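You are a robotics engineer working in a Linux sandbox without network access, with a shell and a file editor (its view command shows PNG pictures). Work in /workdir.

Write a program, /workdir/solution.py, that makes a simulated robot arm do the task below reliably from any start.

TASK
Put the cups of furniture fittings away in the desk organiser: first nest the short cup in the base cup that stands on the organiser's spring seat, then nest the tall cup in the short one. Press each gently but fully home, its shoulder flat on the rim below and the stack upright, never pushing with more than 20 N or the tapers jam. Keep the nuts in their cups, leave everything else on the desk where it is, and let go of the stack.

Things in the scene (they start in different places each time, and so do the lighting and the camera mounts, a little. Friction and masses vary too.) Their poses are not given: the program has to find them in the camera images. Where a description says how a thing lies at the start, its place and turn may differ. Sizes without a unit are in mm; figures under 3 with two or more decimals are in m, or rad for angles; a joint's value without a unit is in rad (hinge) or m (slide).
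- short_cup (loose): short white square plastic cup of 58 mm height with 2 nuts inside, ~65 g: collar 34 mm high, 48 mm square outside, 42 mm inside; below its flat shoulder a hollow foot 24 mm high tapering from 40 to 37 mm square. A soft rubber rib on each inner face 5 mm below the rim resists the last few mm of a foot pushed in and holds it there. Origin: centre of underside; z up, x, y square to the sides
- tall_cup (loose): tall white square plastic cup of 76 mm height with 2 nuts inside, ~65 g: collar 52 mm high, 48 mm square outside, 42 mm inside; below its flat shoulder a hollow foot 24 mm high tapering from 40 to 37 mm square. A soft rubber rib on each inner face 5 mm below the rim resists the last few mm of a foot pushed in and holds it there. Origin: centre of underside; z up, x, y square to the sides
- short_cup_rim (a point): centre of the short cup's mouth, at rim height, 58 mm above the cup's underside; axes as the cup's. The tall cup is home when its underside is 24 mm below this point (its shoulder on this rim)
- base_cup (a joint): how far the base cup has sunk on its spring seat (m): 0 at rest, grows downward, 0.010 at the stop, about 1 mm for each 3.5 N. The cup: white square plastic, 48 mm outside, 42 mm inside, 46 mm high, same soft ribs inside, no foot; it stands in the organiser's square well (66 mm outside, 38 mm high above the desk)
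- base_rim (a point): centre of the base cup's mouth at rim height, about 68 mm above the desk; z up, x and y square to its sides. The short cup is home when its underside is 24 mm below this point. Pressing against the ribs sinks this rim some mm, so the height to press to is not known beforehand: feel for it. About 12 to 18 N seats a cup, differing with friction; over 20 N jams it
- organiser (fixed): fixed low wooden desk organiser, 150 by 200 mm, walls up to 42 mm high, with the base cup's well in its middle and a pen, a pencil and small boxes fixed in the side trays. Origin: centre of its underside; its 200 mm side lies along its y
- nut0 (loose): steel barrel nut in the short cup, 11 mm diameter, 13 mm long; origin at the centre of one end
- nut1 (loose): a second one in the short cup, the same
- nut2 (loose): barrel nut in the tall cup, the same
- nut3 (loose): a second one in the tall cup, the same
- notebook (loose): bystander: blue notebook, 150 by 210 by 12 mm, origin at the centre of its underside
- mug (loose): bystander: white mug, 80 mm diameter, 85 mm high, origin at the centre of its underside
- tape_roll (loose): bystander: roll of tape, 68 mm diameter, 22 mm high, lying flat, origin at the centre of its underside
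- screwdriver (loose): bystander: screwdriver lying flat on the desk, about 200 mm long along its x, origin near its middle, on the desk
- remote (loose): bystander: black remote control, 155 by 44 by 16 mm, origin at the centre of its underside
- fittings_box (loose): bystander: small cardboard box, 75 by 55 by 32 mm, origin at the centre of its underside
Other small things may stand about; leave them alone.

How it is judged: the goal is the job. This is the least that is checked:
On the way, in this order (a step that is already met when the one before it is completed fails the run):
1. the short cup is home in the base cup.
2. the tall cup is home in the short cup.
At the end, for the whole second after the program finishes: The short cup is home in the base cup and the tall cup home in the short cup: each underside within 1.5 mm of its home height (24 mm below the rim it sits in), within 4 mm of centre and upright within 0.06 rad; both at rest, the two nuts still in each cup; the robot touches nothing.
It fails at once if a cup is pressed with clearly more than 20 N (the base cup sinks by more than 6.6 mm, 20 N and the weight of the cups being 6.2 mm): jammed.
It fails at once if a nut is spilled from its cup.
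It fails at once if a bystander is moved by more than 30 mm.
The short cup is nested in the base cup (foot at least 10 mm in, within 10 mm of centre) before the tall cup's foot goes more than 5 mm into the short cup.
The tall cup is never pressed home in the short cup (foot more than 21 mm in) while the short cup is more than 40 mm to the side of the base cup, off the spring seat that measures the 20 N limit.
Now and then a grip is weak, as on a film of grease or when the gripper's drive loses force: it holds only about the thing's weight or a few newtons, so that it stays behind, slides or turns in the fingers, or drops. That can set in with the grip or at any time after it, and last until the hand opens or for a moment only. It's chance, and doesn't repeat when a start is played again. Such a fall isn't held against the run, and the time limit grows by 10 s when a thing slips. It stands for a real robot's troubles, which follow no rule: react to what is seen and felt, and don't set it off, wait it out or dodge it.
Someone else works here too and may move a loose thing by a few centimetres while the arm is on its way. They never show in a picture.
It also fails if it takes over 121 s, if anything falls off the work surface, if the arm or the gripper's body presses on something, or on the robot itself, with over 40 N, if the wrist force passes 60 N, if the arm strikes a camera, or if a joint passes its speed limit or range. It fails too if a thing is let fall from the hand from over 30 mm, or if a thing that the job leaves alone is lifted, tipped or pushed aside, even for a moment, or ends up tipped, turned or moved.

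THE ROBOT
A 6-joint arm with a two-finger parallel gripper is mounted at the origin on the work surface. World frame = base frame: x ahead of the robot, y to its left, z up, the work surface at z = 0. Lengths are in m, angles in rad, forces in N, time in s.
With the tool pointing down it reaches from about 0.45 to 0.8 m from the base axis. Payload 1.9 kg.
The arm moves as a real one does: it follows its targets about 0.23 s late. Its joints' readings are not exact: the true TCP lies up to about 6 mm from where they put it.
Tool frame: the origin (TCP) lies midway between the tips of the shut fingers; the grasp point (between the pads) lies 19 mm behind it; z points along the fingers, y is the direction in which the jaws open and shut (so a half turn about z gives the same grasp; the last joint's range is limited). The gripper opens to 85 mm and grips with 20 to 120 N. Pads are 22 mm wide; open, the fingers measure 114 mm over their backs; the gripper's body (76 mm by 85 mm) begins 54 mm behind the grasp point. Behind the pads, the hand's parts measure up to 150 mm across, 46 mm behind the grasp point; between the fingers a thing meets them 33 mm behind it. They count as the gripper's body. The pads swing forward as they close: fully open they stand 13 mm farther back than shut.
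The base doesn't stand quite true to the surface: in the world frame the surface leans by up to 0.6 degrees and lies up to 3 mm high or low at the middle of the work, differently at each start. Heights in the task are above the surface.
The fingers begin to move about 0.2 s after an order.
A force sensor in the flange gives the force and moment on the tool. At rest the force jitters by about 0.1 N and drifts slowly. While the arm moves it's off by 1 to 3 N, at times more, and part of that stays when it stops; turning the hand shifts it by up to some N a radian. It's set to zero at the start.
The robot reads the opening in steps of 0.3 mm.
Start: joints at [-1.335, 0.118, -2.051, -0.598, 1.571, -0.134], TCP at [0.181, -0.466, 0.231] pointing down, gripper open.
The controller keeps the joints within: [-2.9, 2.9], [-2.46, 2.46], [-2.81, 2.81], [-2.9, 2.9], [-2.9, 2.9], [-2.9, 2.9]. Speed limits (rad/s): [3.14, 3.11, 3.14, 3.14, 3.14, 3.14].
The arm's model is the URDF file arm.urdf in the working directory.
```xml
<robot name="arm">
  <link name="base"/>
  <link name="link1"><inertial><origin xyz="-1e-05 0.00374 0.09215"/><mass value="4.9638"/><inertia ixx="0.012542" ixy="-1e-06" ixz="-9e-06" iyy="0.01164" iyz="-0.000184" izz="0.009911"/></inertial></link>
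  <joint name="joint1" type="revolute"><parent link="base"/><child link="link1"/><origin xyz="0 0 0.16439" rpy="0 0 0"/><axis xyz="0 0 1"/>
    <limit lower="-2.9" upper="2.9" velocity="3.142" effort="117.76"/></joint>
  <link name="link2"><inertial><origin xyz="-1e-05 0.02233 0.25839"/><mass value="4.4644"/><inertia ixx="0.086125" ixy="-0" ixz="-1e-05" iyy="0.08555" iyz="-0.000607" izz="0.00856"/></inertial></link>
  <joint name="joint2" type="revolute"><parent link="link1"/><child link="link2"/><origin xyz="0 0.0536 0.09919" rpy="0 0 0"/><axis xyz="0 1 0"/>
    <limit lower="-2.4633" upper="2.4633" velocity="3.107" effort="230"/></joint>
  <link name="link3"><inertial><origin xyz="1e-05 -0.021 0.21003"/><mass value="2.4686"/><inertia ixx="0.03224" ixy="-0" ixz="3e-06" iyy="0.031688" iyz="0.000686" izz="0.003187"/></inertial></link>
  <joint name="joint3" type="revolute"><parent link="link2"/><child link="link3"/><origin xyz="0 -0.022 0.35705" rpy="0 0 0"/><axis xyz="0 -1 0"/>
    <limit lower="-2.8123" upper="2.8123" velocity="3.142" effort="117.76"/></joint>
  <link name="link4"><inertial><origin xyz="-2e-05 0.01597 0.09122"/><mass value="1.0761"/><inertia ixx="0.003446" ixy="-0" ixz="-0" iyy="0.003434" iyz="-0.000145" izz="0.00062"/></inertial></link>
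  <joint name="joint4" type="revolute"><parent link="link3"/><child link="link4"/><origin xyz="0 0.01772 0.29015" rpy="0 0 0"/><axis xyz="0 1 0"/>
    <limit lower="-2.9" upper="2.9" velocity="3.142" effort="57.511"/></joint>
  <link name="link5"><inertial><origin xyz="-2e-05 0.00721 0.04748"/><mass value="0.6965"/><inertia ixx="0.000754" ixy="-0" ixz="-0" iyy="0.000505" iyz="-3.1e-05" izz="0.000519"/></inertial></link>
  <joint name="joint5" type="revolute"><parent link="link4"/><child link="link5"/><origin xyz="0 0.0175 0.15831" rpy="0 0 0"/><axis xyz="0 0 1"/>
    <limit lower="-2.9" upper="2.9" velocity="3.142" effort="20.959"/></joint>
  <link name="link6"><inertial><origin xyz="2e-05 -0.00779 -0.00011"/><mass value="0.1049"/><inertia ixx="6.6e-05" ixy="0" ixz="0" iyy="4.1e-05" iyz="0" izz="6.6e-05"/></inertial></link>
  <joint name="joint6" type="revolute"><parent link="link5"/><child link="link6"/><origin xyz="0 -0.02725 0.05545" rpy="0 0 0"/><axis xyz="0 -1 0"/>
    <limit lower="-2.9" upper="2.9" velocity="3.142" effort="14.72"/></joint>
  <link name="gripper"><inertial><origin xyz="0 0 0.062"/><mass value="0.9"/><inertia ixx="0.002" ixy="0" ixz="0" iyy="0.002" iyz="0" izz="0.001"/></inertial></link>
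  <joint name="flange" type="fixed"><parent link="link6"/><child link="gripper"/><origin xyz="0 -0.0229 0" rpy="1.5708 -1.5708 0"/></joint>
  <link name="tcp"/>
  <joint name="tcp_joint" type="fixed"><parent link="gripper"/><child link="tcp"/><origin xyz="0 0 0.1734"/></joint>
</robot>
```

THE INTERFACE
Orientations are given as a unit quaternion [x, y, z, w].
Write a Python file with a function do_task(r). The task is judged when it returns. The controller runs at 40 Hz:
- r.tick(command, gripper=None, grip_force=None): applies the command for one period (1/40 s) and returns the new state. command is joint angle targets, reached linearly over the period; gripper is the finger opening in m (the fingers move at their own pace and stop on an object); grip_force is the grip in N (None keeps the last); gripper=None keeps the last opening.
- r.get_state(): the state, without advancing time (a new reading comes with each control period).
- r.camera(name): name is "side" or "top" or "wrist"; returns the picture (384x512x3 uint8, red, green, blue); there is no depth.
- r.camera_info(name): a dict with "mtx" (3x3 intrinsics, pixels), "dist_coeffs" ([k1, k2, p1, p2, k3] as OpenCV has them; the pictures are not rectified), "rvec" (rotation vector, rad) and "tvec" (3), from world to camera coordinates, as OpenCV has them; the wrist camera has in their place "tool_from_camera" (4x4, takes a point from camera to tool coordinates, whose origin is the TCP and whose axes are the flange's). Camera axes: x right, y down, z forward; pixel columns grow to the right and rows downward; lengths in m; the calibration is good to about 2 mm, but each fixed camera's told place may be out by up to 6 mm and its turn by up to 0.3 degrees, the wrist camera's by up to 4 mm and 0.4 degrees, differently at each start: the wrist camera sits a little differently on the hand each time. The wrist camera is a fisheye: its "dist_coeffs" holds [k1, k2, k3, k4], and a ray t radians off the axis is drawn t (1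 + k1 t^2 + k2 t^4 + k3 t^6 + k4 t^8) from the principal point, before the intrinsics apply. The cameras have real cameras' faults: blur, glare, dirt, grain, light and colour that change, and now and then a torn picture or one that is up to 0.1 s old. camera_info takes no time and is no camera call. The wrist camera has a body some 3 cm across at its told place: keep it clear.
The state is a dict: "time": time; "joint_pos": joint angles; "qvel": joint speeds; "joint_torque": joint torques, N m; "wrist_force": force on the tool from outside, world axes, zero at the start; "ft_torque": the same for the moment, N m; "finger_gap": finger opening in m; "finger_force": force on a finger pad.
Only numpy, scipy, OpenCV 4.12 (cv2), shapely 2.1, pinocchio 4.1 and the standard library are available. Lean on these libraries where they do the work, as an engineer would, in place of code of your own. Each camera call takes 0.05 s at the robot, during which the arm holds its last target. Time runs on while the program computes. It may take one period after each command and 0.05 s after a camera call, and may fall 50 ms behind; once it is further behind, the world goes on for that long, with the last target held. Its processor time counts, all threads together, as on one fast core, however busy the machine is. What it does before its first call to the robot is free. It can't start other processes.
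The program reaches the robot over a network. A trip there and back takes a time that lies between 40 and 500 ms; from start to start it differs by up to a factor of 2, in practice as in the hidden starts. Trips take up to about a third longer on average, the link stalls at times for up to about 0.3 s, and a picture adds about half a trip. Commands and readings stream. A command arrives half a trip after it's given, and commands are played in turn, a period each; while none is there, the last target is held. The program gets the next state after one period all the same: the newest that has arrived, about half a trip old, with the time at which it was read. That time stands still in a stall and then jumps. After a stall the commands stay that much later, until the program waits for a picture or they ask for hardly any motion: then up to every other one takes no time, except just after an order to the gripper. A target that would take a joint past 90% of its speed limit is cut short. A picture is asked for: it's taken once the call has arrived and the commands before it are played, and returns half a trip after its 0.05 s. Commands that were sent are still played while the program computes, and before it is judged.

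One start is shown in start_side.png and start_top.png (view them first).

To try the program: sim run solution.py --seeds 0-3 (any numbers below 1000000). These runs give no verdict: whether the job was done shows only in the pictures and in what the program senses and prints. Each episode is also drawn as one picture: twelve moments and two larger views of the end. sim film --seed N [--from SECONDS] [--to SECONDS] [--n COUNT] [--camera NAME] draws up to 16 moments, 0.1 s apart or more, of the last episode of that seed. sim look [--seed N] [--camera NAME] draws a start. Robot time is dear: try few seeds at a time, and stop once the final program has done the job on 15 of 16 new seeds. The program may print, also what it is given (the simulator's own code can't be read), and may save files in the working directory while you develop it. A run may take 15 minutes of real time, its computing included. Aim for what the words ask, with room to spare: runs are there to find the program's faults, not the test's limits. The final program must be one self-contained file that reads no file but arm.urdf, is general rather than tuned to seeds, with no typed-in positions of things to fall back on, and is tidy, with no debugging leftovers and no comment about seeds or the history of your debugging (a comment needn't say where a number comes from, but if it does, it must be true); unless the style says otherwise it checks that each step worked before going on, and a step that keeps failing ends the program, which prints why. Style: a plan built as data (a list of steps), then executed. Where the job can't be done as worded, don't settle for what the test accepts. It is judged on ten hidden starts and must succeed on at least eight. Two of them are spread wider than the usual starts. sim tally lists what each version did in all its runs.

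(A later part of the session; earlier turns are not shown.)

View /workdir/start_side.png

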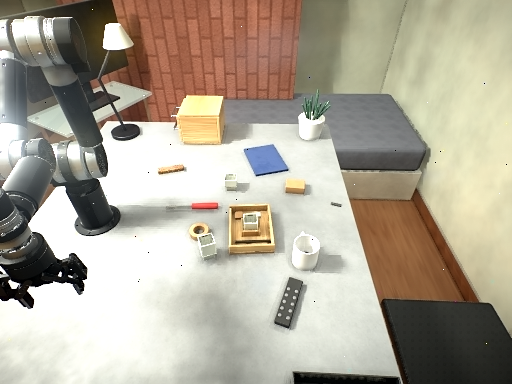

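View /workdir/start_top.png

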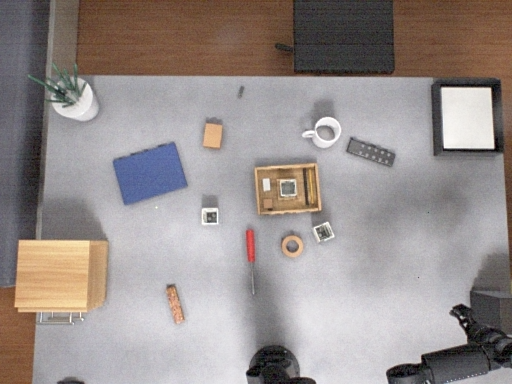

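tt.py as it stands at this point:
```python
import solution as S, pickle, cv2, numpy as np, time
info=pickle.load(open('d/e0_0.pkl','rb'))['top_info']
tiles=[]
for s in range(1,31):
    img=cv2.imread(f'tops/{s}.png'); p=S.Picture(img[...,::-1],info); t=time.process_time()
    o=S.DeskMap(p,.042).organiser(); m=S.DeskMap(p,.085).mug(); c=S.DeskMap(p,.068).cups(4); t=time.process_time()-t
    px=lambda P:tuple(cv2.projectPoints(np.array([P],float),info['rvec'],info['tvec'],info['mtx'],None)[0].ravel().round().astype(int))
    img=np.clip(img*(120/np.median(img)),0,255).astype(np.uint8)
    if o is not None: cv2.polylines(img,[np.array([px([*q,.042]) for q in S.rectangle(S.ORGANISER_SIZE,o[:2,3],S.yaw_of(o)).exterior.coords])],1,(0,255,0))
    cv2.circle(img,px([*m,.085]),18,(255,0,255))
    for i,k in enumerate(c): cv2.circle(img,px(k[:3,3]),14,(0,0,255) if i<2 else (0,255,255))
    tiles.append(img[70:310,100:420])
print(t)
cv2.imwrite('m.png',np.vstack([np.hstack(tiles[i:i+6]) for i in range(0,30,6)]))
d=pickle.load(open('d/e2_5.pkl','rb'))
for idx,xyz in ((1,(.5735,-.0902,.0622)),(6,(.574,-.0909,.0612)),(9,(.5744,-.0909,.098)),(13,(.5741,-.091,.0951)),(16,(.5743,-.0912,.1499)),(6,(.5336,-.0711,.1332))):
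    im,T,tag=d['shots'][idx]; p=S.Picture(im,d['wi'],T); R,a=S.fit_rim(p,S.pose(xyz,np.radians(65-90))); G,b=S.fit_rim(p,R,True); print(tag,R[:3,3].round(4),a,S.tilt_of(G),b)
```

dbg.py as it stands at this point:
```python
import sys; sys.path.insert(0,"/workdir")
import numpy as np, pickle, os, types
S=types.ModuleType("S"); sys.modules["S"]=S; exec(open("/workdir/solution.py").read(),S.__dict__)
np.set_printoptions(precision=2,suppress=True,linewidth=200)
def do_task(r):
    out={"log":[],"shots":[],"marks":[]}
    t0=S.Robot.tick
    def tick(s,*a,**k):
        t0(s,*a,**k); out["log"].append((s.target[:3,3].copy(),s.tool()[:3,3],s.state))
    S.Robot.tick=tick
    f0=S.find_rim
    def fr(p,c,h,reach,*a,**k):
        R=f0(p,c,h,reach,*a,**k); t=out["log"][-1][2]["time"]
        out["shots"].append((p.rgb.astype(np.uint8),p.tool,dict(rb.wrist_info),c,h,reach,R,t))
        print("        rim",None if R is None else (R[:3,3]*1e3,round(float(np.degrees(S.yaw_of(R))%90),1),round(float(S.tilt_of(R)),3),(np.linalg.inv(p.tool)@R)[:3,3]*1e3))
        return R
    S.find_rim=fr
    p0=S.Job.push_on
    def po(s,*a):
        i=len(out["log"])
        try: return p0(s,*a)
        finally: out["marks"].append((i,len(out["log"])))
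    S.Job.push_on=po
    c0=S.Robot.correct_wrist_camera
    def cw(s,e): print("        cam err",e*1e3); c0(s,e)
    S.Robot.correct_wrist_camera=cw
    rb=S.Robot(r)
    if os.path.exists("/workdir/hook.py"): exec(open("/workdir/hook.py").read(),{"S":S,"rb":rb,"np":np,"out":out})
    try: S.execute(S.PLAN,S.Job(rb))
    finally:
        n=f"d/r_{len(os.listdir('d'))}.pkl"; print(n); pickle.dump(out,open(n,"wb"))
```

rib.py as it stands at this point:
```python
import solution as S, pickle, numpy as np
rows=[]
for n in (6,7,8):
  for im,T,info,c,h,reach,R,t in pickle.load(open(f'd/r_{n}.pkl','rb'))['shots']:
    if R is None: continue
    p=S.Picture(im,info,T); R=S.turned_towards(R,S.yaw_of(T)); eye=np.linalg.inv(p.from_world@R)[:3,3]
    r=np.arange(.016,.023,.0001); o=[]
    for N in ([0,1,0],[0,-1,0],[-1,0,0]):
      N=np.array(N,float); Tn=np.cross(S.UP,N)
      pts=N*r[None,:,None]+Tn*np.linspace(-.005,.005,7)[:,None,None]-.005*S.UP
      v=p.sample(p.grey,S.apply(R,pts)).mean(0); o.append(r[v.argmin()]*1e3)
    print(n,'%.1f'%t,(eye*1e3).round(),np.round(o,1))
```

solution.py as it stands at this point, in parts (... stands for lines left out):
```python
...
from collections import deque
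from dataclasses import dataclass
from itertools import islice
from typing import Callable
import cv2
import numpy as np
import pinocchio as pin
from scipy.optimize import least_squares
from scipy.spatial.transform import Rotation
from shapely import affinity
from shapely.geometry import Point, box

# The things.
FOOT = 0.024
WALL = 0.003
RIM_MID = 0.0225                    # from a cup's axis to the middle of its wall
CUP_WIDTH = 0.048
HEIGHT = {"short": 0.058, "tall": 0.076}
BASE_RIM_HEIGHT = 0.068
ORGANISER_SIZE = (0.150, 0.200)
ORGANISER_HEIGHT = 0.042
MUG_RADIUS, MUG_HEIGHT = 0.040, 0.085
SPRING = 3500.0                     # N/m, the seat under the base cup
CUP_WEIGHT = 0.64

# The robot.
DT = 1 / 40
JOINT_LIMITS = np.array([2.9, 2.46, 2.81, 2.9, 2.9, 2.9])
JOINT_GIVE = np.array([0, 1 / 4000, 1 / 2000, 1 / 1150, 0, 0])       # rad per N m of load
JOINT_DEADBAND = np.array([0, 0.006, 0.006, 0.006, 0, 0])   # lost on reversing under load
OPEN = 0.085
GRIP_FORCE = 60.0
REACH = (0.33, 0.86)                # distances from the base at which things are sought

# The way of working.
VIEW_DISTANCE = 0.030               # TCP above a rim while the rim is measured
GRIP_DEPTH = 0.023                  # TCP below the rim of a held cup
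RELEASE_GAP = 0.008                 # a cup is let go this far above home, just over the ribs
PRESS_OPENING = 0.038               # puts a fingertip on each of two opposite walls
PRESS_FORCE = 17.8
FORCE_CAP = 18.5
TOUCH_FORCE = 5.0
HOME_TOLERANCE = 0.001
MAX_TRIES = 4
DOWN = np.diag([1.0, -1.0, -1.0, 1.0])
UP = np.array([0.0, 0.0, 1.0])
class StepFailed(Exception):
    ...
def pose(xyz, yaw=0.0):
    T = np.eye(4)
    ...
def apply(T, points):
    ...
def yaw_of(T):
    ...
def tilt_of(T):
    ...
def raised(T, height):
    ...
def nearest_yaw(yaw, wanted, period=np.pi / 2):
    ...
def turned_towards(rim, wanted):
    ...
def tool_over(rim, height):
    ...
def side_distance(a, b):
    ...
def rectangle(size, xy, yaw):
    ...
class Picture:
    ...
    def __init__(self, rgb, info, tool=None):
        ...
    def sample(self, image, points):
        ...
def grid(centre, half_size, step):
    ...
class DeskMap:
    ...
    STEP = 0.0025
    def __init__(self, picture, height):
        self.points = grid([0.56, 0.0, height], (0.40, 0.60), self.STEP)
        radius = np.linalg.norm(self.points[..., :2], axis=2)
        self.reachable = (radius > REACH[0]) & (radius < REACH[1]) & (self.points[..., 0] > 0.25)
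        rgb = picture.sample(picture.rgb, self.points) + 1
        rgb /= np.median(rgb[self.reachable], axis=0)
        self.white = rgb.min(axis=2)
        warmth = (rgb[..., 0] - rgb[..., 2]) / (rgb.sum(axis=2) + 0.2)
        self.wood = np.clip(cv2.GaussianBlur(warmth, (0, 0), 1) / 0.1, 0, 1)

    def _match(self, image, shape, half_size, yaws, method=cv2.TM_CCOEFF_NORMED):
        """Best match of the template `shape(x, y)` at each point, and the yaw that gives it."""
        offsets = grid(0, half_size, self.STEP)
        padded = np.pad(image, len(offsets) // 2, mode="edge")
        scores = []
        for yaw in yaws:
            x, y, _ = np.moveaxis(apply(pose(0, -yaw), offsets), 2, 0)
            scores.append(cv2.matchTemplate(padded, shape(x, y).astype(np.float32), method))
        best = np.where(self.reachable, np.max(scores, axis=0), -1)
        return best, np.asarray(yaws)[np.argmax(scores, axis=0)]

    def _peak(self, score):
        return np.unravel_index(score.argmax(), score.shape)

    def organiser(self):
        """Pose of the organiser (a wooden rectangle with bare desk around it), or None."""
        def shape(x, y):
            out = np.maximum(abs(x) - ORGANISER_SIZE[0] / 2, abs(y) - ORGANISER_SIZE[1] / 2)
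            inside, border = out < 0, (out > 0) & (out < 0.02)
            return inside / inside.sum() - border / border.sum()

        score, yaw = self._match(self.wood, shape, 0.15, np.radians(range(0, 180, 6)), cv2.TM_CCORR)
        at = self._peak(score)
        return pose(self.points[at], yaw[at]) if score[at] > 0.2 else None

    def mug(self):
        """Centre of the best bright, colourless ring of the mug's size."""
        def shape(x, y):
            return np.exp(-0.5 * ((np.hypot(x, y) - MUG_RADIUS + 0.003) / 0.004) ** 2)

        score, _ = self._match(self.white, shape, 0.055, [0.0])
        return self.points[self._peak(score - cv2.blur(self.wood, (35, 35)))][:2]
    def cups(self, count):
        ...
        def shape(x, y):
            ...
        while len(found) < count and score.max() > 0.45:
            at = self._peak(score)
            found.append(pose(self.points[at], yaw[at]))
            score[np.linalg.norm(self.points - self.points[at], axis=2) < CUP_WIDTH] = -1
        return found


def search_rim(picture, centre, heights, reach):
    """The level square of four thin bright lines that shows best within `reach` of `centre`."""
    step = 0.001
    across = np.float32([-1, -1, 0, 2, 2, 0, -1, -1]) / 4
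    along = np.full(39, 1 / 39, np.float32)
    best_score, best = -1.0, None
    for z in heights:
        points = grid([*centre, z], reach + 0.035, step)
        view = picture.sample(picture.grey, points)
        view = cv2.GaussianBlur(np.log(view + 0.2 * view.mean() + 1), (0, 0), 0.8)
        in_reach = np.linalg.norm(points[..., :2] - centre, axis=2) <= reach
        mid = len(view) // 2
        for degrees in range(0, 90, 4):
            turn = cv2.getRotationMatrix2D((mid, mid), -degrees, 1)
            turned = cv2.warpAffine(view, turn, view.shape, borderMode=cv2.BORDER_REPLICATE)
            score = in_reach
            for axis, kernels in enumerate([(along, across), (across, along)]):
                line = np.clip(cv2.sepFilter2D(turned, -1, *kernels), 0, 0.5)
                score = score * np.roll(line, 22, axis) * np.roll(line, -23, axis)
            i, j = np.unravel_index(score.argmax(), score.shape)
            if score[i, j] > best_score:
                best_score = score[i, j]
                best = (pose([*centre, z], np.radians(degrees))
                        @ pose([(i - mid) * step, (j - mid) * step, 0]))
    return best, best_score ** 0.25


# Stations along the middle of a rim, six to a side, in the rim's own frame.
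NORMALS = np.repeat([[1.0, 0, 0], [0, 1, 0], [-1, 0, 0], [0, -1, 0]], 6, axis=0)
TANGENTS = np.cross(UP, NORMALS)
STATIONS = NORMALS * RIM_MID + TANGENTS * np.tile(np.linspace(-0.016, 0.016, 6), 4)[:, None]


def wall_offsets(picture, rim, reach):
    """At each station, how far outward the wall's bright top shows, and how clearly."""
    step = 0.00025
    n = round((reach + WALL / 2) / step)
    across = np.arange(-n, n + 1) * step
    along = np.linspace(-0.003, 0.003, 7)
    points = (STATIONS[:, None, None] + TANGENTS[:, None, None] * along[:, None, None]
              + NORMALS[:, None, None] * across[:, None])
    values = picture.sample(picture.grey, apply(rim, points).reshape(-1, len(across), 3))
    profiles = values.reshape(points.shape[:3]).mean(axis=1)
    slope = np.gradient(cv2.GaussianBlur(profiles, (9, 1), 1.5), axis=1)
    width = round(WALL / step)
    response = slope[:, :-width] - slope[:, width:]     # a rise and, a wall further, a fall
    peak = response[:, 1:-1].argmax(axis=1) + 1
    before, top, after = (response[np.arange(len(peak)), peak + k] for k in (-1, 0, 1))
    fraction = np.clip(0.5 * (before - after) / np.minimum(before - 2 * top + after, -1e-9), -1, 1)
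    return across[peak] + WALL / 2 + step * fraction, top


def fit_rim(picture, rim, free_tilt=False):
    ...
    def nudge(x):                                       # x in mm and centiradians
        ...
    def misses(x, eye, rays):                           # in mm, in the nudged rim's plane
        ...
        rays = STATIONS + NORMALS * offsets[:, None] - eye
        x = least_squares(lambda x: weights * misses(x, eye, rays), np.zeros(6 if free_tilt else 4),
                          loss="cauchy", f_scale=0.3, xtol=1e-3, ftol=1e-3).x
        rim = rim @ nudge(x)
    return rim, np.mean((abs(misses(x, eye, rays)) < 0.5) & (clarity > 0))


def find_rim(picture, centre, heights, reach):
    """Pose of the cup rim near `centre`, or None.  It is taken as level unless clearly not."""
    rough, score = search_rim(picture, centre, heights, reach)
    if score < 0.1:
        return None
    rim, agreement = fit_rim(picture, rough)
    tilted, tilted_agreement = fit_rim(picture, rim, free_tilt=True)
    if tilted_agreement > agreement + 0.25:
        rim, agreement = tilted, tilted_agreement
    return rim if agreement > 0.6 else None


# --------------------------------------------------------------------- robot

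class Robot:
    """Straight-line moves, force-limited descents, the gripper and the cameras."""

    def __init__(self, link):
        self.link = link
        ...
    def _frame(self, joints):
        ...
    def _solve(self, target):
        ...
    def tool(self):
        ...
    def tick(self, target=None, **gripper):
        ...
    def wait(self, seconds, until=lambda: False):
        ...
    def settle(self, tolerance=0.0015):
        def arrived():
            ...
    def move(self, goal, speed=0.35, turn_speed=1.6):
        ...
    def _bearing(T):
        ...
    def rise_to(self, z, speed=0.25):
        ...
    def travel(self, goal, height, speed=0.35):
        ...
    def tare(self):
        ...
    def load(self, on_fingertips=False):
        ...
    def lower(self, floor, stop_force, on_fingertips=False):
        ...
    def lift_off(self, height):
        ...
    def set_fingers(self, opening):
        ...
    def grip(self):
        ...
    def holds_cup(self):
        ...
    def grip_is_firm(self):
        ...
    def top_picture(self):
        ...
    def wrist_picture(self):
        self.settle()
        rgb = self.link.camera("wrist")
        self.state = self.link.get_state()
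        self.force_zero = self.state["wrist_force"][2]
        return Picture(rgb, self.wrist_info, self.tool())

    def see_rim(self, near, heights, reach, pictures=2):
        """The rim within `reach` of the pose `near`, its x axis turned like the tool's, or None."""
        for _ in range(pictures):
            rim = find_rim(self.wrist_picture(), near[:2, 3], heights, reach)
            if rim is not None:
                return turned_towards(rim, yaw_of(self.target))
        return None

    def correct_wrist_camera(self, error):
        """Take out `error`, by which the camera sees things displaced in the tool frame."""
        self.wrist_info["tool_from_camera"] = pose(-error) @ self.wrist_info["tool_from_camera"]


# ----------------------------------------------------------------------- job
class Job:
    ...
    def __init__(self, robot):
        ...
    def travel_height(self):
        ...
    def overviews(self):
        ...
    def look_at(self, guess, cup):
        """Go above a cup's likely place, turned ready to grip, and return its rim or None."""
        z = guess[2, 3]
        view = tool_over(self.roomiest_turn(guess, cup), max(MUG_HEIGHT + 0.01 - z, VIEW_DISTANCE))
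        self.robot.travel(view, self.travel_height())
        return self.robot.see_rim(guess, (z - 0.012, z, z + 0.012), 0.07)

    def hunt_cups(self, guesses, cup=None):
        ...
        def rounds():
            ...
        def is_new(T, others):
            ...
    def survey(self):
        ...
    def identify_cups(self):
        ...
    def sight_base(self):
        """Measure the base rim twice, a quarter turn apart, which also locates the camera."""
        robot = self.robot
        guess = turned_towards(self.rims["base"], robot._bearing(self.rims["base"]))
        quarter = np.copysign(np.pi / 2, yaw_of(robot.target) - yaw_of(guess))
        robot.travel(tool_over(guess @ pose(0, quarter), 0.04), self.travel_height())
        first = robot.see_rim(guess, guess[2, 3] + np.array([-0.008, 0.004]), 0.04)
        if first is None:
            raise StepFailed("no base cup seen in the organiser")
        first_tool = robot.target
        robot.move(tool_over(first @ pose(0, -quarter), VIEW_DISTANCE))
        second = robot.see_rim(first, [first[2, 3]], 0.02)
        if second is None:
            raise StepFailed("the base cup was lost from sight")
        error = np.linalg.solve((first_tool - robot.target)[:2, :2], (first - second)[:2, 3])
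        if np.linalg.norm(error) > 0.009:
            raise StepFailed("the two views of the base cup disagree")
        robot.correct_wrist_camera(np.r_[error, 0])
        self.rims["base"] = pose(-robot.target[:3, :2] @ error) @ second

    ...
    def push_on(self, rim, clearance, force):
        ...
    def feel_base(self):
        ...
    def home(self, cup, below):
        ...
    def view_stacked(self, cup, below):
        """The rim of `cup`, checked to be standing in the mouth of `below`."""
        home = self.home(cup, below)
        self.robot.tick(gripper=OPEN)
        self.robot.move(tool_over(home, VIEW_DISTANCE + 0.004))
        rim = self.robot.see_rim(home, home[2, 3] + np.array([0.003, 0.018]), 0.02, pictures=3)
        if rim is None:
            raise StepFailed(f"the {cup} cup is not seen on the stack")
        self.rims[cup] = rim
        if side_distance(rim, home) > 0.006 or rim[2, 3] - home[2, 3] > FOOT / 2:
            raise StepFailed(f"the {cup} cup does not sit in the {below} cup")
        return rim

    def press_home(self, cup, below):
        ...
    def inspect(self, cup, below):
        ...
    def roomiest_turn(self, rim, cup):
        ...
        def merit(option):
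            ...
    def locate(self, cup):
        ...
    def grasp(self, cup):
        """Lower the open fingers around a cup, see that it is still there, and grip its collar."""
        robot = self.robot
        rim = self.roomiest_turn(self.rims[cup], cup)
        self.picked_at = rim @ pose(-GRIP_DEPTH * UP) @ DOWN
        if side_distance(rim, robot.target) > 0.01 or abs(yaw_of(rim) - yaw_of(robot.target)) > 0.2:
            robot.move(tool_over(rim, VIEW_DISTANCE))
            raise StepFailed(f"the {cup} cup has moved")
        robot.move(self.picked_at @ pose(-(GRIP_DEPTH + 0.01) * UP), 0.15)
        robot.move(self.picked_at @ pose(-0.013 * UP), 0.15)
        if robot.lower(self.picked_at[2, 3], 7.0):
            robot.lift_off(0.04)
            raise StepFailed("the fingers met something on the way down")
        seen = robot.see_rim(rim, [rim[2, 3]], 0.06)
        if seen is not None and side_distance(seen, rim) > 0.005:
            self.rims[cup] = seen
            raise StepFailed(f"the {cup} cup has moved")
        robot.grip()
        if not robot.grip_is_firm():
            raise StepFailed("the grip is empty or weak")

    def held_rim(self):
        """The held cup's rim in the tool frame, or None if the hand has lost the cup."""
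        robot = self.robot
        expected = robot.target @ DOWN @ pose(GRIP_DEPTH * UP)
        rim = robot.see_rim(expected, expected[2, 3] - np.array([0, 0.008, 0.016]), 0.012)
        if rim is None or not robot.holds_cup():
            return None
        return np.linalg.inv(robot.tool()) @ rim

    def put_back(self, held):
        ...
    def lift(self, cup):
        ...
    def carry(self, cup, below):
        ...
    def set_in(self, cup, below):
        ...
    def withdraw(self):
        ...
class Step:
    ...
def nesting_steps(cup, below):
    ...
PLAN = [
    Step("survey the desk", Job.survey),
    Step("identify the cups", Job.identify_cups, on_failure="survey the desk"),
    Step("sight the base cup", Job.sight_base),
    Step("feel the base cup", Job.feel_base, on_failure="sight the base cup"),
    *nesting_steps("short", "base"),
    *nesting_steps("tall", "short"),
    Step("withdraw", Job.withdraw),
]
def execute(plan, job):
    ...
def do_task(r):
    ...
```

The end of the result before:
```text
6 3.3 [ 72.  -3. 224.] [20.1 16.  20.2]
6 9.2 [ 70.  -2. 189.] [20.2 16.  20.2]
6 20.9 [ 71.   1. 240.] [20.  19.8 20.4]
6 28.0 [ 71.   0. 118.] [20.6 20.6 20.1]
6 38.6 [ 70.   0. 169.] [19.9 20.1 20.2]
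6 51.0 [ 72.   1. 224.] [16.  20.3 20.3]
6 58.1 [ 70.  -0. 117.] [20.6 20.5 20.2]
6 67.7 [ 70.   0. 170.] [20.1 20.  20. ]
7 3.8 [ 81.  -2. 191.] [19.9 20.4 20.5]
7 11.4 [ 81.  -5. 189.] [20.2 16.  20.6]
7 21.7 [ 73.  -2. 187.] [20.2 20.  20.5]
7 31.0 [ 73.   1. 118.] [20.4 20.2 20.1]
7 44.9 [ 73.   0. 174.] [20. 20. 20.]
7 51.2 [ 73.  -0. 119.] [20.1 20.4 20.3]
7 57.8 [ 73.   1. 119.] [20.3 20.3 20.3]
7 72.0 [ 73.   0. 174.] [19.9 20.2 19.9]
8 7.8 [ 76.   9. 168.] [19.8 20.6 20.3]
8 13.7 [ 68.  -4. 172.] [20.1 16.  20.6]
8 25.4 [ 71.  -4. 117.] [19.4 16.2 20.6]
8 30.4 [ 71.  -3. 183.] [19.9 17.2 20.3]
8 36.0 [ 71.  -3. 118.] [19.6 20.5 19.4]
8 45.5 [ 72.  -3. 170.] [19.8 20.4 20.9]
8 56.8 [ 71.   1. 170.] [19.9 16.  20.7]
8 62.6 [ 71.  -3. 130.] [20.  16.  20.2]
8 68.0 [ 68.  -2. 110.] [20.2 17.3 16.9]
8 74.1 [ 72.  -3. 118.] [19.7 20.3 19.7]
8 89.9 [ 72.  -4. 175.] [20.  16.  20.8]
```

```bash
cd /workdir; cp solution.py v1.py; python3 - <<'E'
s=open('solution.py').read()
def rep(a,b,n=1):
    global s
    assert s.count(a)==n,(s.count(a),a); s=s.replace(a,b)
def between(a,b,new):
    global s
    i=s.index(a); j=s.index(b,i); s=s[:i]+new+s[j:]
rep("CUP_WIDTH = 0.048\n","CUP_WIDTH = 0.048\nRIB_RADIUS, RIB_DEPTH = 0.0202, 0.005\n")
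between("def search_rim","# Stations along",'''def wall_response(inner_slope, outer_slope):
    """How much two outward brightness slopes, a wall apart, look like the wall's top.

    It is brighter than the cup's inside and, unless in shadow, than what lies outside.
    """
    return inner_slope + np.maximum(-outer_slope, 0.4 * outer_slope)


def search_rim(picture, centre, reach):
    """The likeliest level rim at the height of the point `centre` and within `reach` of it."""
    step, inner, outer = 0.001, 21, 24                  # the wall's edges, in steps
    across = np.float32([-0.5, 0, 0.5])
    along = np.full(39, 1 / 39, np.float32)
    points = grid(centre, reach + 0.035, step)
    view = picture.sample(picture.grey, points)
    view = cv2.GaussianBlur(np.log(view + 0.2 * view.mean() + 1), (0, 0), 0.7)
    in_reach = np.linalg.norm(points - centre, axis=2) <= reach
    mid = len(view) // 2
    found = []
    for degrees in range(0, 90, 3):
        turn = cv2.getRotationMatrix2D((mid, mid), -degrees, 1)
        turned = cv2.warpAffine(view, turn, view.shape, borderMode=cv2.BORDER_REPLICATE)
        score = in_reach
        for axis, kernels in enumerate([(along, across), (across, along)]):
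            slope = np.clip(cv2.sepFilter2D(turned, -1, *kernels), -0.2, 0.2)
            for side in (1, -1):
                edges = (side * np.roll(slope, -side * edge, axis) for edge in (inner, outer))
                score = score * np.maximum(wall_response(*edges), 0)
        i, j = np.unravel_index(score.argmax(), score.shape)
        found.append((score[i, j], degrees, [(i - mid) * step, (j - mid) * step, 0]))
    _, degrees, offset = max(found)
    return pose(centre, np.radians(degrees)) @ pose(offset)


''')
rep("""    response = slope[:, :-width] - slope[:, width:]     # a rise and, a wall further, a fall
""","""    response = wall_response(slope[:, :-width], slope[:, width:])
""")
between("def find_rim","# --------------------------------------------------------------------- robot",'''def rib_evidence(picture, rim):
    """From 0 to 1, how well dark ribs show where a cup with this rim would have them."""
    along = np.array([np.linspace(*span, 5) for span in [(-15, -12), (-6, 6), (12, 15)]]) / 1000
    points = (NORMALS[::6, None] * RIB_RADIUS - RIB_DEPTH * UP
              + TANGENTS[::6, None] * along.reshape(-1, 1))
    values = picture.sample(picture.grey, apply(rim, points))
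    before, rib, after = values.reshape(4, 3, 5).mean(axis=2).T
    contrast = picture.sample(picture.grey, apply(rim, grid(0, CUP_WIDTH / 2, 0.002))).std() + 0.5
    darker = np.clip(2 * (np.minimum(before, after) - rib) / contrast, 0, 1)
    return np.sort(darker)[1:].mean()                   # the nearest wall hides its own rib


def find_rim(picture, expected, height_errors, reach):
    """Pose of the cup rim within `reach` of `expected`, or None; level unless clearly not."""
    def judged(rim, agreement):
        return agreement + 0.4 * rib_evidence(picture, rim), rim

    starts = [expected] + [search_rim(picture, expected[:3, 3] + dz * UP, reach)
                           for dz in height_errors]
    quality, rim = max((judged(*fit_rim(picture, start)) for start in starts), key=lambda q: q[0])
    tilted_quality, tilted = judged(*fit_rim(picture, rim, free_tilt=True))
    if tilted_quality > quality + 0.25:
        quality, rim = tilted_quality, tilted
    return rim if quality > 0.85 else None


''')
between("    def see_rim","    def correct_wrist",'''    def see_rim(self, expected, height_errors, reach):
        """The rim near the pose `expected`, its x axis turned like the tool's, or None."""
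        for _ in range(2):
            rim = find_rim(self.wrist_picture(), expected, height_errors, reach)
            if rim is not None:
                return turned_towards(rim, yaw_of(self.target))
        return None

''')
rep("(z - 0.012, z, z + 0.012), 0.07","(-0.016, -0.008, 0, 0.008), 0.07")
rep("guess[2, 3] + np.array([-0.008, 0.004]), 0.04","(-0.008, 0, 0.008), 0.04")
rep("[first[2, 3]], 0.02","(0,), 0.02")
rep("home[2, 3] + np.array([0.003, 0.018]), 0.02, pictures=3","(0, 0.006, 0.014, 0.022), 0.02")
rep("[rim[2, 3]], 0.06","(0,), 0.06")
rep("expected[2, 3] - np.array([0, 0.008, 0.016]), 0.012","(0, -0.006, -0.012, -0.018), 0.012")
# organiser
between("    def _match","    def _peak",'''    def _match(self, image, shape, half_size, yaws):
        """Best match of the template `shape(x, y)` at each point, and the yaw that gives it."""
        offsets = grid(0, half_size, self.STEP)
        padded = np.pad(image, len(offsets) // 2, mode="edge")
        scores = []
        for yaw in yaws:
            x, y, _ = np.moveaxis(apply(pose(0, -yaw), offsets), 2, 0)
            template = shape(x, y).astype(np.float32)
            scores.append(cv2.matchTemplate(padded, template, cv2.TM_CCOEFF_NORMED))
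        best = np.where(self.reachable, np.max(scores, axis=0), -1)
        return best, np.asarray(yaws)[np.argmax(scores, axis=0)]

''')
between("    def organiser(self)","    def mug",'''    def organiser(self):
        """Pose of the organiser (a wooden rectangle with a colourless cup in its middle), or None."""
        def shape(x, y):
            inside = (abs(x) < ORGANISER_SIZE[0] / 2) & (abs(y) < ORGANISER_SIZE[1] / 2)
            return inside & (np.maximum(abs(x), abs(y)) > CUP_WIDTH / 2)

        score, yaw = self._match(self.wood, shape, 0.13, np.radians(range(0, 180, 6)))
        middle, around = (cv2.blur(self.wood, (n, n)) for n in (11, 51))
        score = np.where(middle < 0.8 * around - 0.03, score, -1)
        at = self._peak(score)
        return pose(self.points[at], yaw[at]) if score[at] > 0.55 else None

''')
rep("        self.reachable = (radius > REACH[0]) & (radius < REACH[1]) & (self.points[..., 0] > 0.25)\n",
"""        bearing = np.arctan2(self.points[..., 1], self.points[..., 0])
        self.reachable = (radius > REACH[0]) & (radius < REACH[1]) & (abs(bearing) < MAX_BEARING)
""")
rep("REACH = (0.33, 0.86)                # distances from the base at which things are sought\n","REACH = (0.33, 0.88)                # things are sought this far from the base,\nMAX_BEARING = 0.9                   # and this far to either side of straight ahead\n")
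open('solution.py','w').write(s)
s=open('dbg.py').read()
rep('c,h,reach,R,t))','c,h,reach,R,t))\n        if R is not None: print("        q %.2f %.2f"%(S.fit_rim(p,R)[1],S.rib_evidence(p,R)),end="")')
open('dbg.py','w').write(s)
E
cat > tr.py <<'E'
import solution as S, pickle, numpy as np, time, sys, cv2
np.set_printoptions(precision=1,suppress=True,linewidth=200)
rng=np.random.default_rng(0); neg=[]; bad=0;N=0; ts=[]
for n in (6,7,8):
  for im,T,info,c,h,reach,R,t in pickle.load(open(f'd/r_{n}.pkl','rb'))['shots']:
    p=S.Picture(im,info,T); z=h[0] if len(h)==1 or reach<.015 else np.mean(h)
    E=S.pose([*c,z],S.yaw_of(T)); t0=time.process_time(); Q=S.find_rim(p,E,np.array(h)-z,reach); ts.append(time.process_time()-t0)
    out=[]
    if Q is not None:
      for k in range(4):
        E2=S.pose(Q[:3,3]+np.r_[rng.uniform(-.04,.04,2),rng.uniform(-.008,.016)],rng.uniform(0,1.5))
        im2=im*0.6+im.mean()*rng.uniform(0,1.5)*cv2.resize(rng.uniform(0,1,(4,5,1)),(512,384),interpolation=cv2.INTER_CUBIC)[...,None]+rng.normal(0,im.mean()*.03,im.shape)
        Q2=S.find_rim(S.Picture(np.clip(im2,0,255).round(),info,T),E2,(-0.016,-0.008,0,0.008),0.07); out.append(-1 if Q2 is None else np.linalg.norm((Q2-Q)[:3,3])*1e3)
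      for k in range(2):
        a=rng.uniform(0,6.3); E2=S.pose(Q[:3,3]+[.09*np.cos(a),.09*np.sin(a),0]); E2[2,3]=min(E2[2,3],.07)
        Q2=S.find_rim(p,E2,(-0.016,-0.008,0,0.008),0.04); neg.append(Q2 is not None and S.side_distance(Q2,Q)>.01)
    print(n,'%.1f'%t,None if Q is None else ('%.2f %.2f %.2f'%(S.fit_rim(p,Q)[1],S.rib_evidence(p,Q),S.tilt_of(Q)),(np.linalg.inv(T)@Q)[:3,3]*1e3,None if R is None else (Q-R)[:3,3]*1e3),np.array(out))
print('false',np.sum(neg),len(neg),'time',np.mean(ts),np.max(ts))
E
python3 tr.py; sed -i '/^d=pickle/,$d' tt.py; python3 tt.py
```

View /workdir/m.png

```text
6 3.3 ('1.00 1.00 0.00', array([-0.5, -5.1, 81.8]), array([-0., -0., -0.])) [0.1 0.2 0.  0.1]
6 6.3 ('0.92 1.00 0.00', array([-0.3, -3. , 97.5]), array([ 0., -0.,  0.])) [0.3 0.1 0.1 0. ]
6 9.2 ('1.00 1.00 0.00', array([ 1. , -3.8, 46.4]), array([ 0., -0., -0.])) [0. 0. 0. 0.]
6 12.2 ('1.00 1.00 0.00', array([ 2. , -0.4, 29.3]), array([ 0., -0.,  0.])) [0. 0. 0. 0.]
6 20.9 ('0.92 1.00 0.00', array([ -0.8,   1.2, 100.1]), array([-0., -0., -0.])) [0.1 0.2 0.2 0. ]
6 23.0 ('1.00 1.00 0.00', array([ 0.9,  1.4, 11.9]), array([-0., -0., -0.])) [0.1 0.1 0.  0.1]
6 28.0 ('0.92 1.00 0.00', array([ -0.3,   0.6, -22. ]), array([ 0.1, -0. ,  0.2])) [0.  0.1 0.1 0. ]
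6 31.4 ('0.88 1.00 0.00', array([  0.1,   0.7, -23.2]), array([-0.,  0., -0.])) [0.1 0.1 0.  0. ]
6 38.6 ('1.00 1.00 0.00', array([ 0.3,  0.8, 29.3]), array([-0.,  0., -0.])) [0.1 0.  0.  0. ]
6 48.2 ('1.00 1.00 0.00', array([ 0.5,  0.1, 32.1]), array([ 0., -0.,  0.])) [0.1 0.  0.  0.1]
6 51.0 ('1.00 1.00 0.00', array([-1.3,  1.5, 84.8]), array([-0., -0., -0.])) [0.  0.  0.  0.1]
6 52.8 ('1.00 1.00 0.00', array([ 0.6,  0.3, 11.7]), array([-0., -0.,  0.])) [0. 0. 0. 0.]
6 58.1 ('0.92 1.00 0.00', array([ -0. ,   0.5, -22.2]), array([-0.1, -0. , -0.2])) [0.  0.1 0.1 0. ]
6 61.5 ('0.92 1.00 0.00', array([  0.5,   0.7, -23.3]), array([-0.,  0., -0.])) [0. 0. 0. 0.]
6 67.7 ('1.00 1.00 0.00', array([-0. ,  0.8, 30.7]), array([-0., -0.,  0.])) [0.  0.1 0.  0. ]
6 77.4 ('1.00 1.00 0.00', array([ 0.1,  0.1, 33.6]), array([-0.,  0., -0.])) [0. 0. 0. 0.]
7 3.8 ('1.00 0.94 0.00', array([-10.2,  -4.8,  48.9]), array([ 0., -0., -0.])) [0. 0. 0. 0.]
7 8.2 ('1.00 0.95 0.00', array([-3.8, -9.5, 26.7]), array([-0.,  0.,  0.])) [0.2 0.  0.  0. ]
7 11.4 ('1.00 1.00 0.00', array([ -9.7, -10.3,  46.5]), array([0., 0., 0.])) [0.1 0.1 0.  0. ]
7 14.0 ('1.00 0.60 0.00', array([-1.8, -2.7, 29.1]), array([ 0., -0.,  0.])) [0. 0. 0. 0.]
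7 21.7 ('1.00 1.00 0.00', array([ 0.1, -2. , 45.9]), array([-0.,  0., -0.])) [0. 0. 0. 0.]
7 24.8 ('1.00 0.67 0.00', array([  0.8,  -0.3, -23.3]), None) [0.1 0.1 0.1 0. ]
7 24.8 ('1.00 0.67 0.00', array([  0.8,  -0.3, -23.4]), None) [0.1 0.1 0.1 0.1]
7 27.6 ('0.83 0.67 0.00', array([  0.4,   0.3, -22.8]), array([-0. , -0.1,  0. ])) [0.1 0.1 0.1 0.1]
7 31.0 ('0.83 0.95 0.00', array([  0.5,   0.3, -23.4]), array([-0., -0., -0.])) [0.1 0.  0.1 0.3]
7 36.1 ('1.00 0.64 0.00', array([-0.1,  0.7, 29.7]), array([ 0.,  0., -0.])) [0.  0.  0.  0.1]
7 44.9 ('1.00 0.67 0.00', array([ 0.2, -0.1, 33. ]), array([ 0., -0.,  0.])) [0.1 0.1 0.1 0.1]
7 48.2 ('1.00 1.00 0.00', array([ 0.1, -2. , 29.4]), array([0., 0., 0.])) [0. 0. 0. 0.]
7 51.2 ('1.00 1.00 0.00', array([  0.4,  -0.3, -22.9]), array([-0., -0., -0.])) [0. 0. 0. 0.]
7 53.5 ('0.88 0.66 0.00', array([  0.2,   0. , -22.5]), array([-0., -0., -0.])) [0.1 0.  0.  0. ]
7 57.8 ('0.88 0.91 0.00', array([  0.2,   0.3, -22.7]), array([-0., -0., -0.])) [0. 0. 0. 0.]
7 62.9 ('1.00 0.65 0.00', array([ 0.3,  1. , 29. ]), array([ 0., -0.,  0.])) [0.  0.1 0.  0. ]
7 72.0 ('1.00 0.61 0.00', array([ 0.4,  0. , 32.4]), array([ 0., -0.,  0.])) [0.1 0.1 0.  0.1]
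8 3.9 ('1.00 1.00 0.00', array([ 5.5, 10.2, 45.3]), array([-0.,  0., -0.])) [0.  0.  0.1 0. ]
8 7.8 ('0.83 0.99 0.00', array([-5.3,  8.2, 25.8]), array([0. , 0. , 0.1])) [0. 0. 0. 0.]
8 11.1 ('1.00 1.00 0.00', array([-10.7,  -3.9,  46.5]), array([ 0.1, -0.2, -0.4])) [0.  0.2 0.  0. ]
8 13.7 ('1.00 1.00 0.00', array([ 3.1, -4.9, 29.5]), array([0., 0., 0.])) [0. 0. 0. 0.]
8 22.1 ('1.00 1.00 0.00', array([ 0.8,  4.1, 43.2]), array([-0., -0., -0.])) [0. 0. 0. 0.]
8 25.4 ('0.79 0.93 0.00', array([  1.1,   0. , -23.7]), array([-0.1, -0. , -0.1])) [0. 0. 0. 0.]
8 27.8 ('0.83 1.00 0.00', array([  0.7,   0. , -11.8]), array([-0.,  0., -0.])) [0. 0. 0. 0.]
8 30.4 ('1.00 1.00 0.00', array([ 0.6, -0.1, 42.1]), array([-0., -0., -0.])) [0. 0. 0. 0.]
8 33.7 ('0.83 0.94 0.00', array([  0.6,   0.1, -22.9]), array([-0.1, -0. , -0.1])) [0. 0. 0. 0.]
8 36.0 ('0.75 0.83 0.00', array([  0.6,   0.1, -22.7]), array([-0.,  0., -0.])) [0.  0.1 0.  0. ]
8 40.0 ('0.79 0.82 0.00', array([  0.8,   0.2, -22.8]), array([0., 0., 0.])) [0. 0. 0. 0.]
8 45.5 ('0.92 1.00 0.00', array([ 0.1, -0.1, 29.2]), array([ 0., -0.,  0.])) [0. 0. 0. 0.]
8 53.7 ('0.96 0.95 0.00', array([ 0.3, -0.1, 32.8]), array([0., 0., 0.])) [0. 0. 0. 0.]
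8 56.8 ('0.96 1.00 0.00', array([ 1. ,  4. , 29.4]), array([ 0., -0., -0.])) [0. 0. 0. 0.]
8 60.0 ('0.88 0.33 0.00', array([  0.5,   0. , -23.2]), array([-0.1, -0.2, -0.5])) [0.1 0.1 0.  0. ]
8 62.6 ('0.83 0.70 0.00', array([  0.7,   0.2, -11.6]), array([0.1, 0.1, 0.2])) [0.  0.  0.1 0. ]
8 64.8 ('0.92 0.91 0.00', array([ 0.5,  0.3, 28.9]), array([-0.,  0.,  0.])) [0. 0. 0. 0.]
8 68.0 ('1.00 0.28 0.00', array([  0.2,  -0.1, -22.6]), array([-4.3, -0.1, -8.7])) [0.  0.  0.  3.2]
8 70.5 ('0.88 0.12 0.00', array([  0.2,  -0. , -22.4]), array([0.4, 0.4, 1.5])) [ 0.   0.1 -1.   0.1]
8 74.1 ('0.79 0.63 0.00', array([  0.4,   0.2, -22.7]), array([ 0., -0.,  0.])) [0.1 0.  0.  0. ]
8 79.5 ('0.96 0.90 0.00', array([-0.7, -0.2, 29.5]), array([0., 0., 0.])) [0.  0.  0.1 0. ]
8 89.9 ('0.96 1.00 0.00', array([-0.4, -0.2, 33.6]), array([-0., -0., -0.])) [0.  0.  0.  0.8]
false 7 110 time 0.06875959385454557 0.12204003700000143
0.33660317799999895
```

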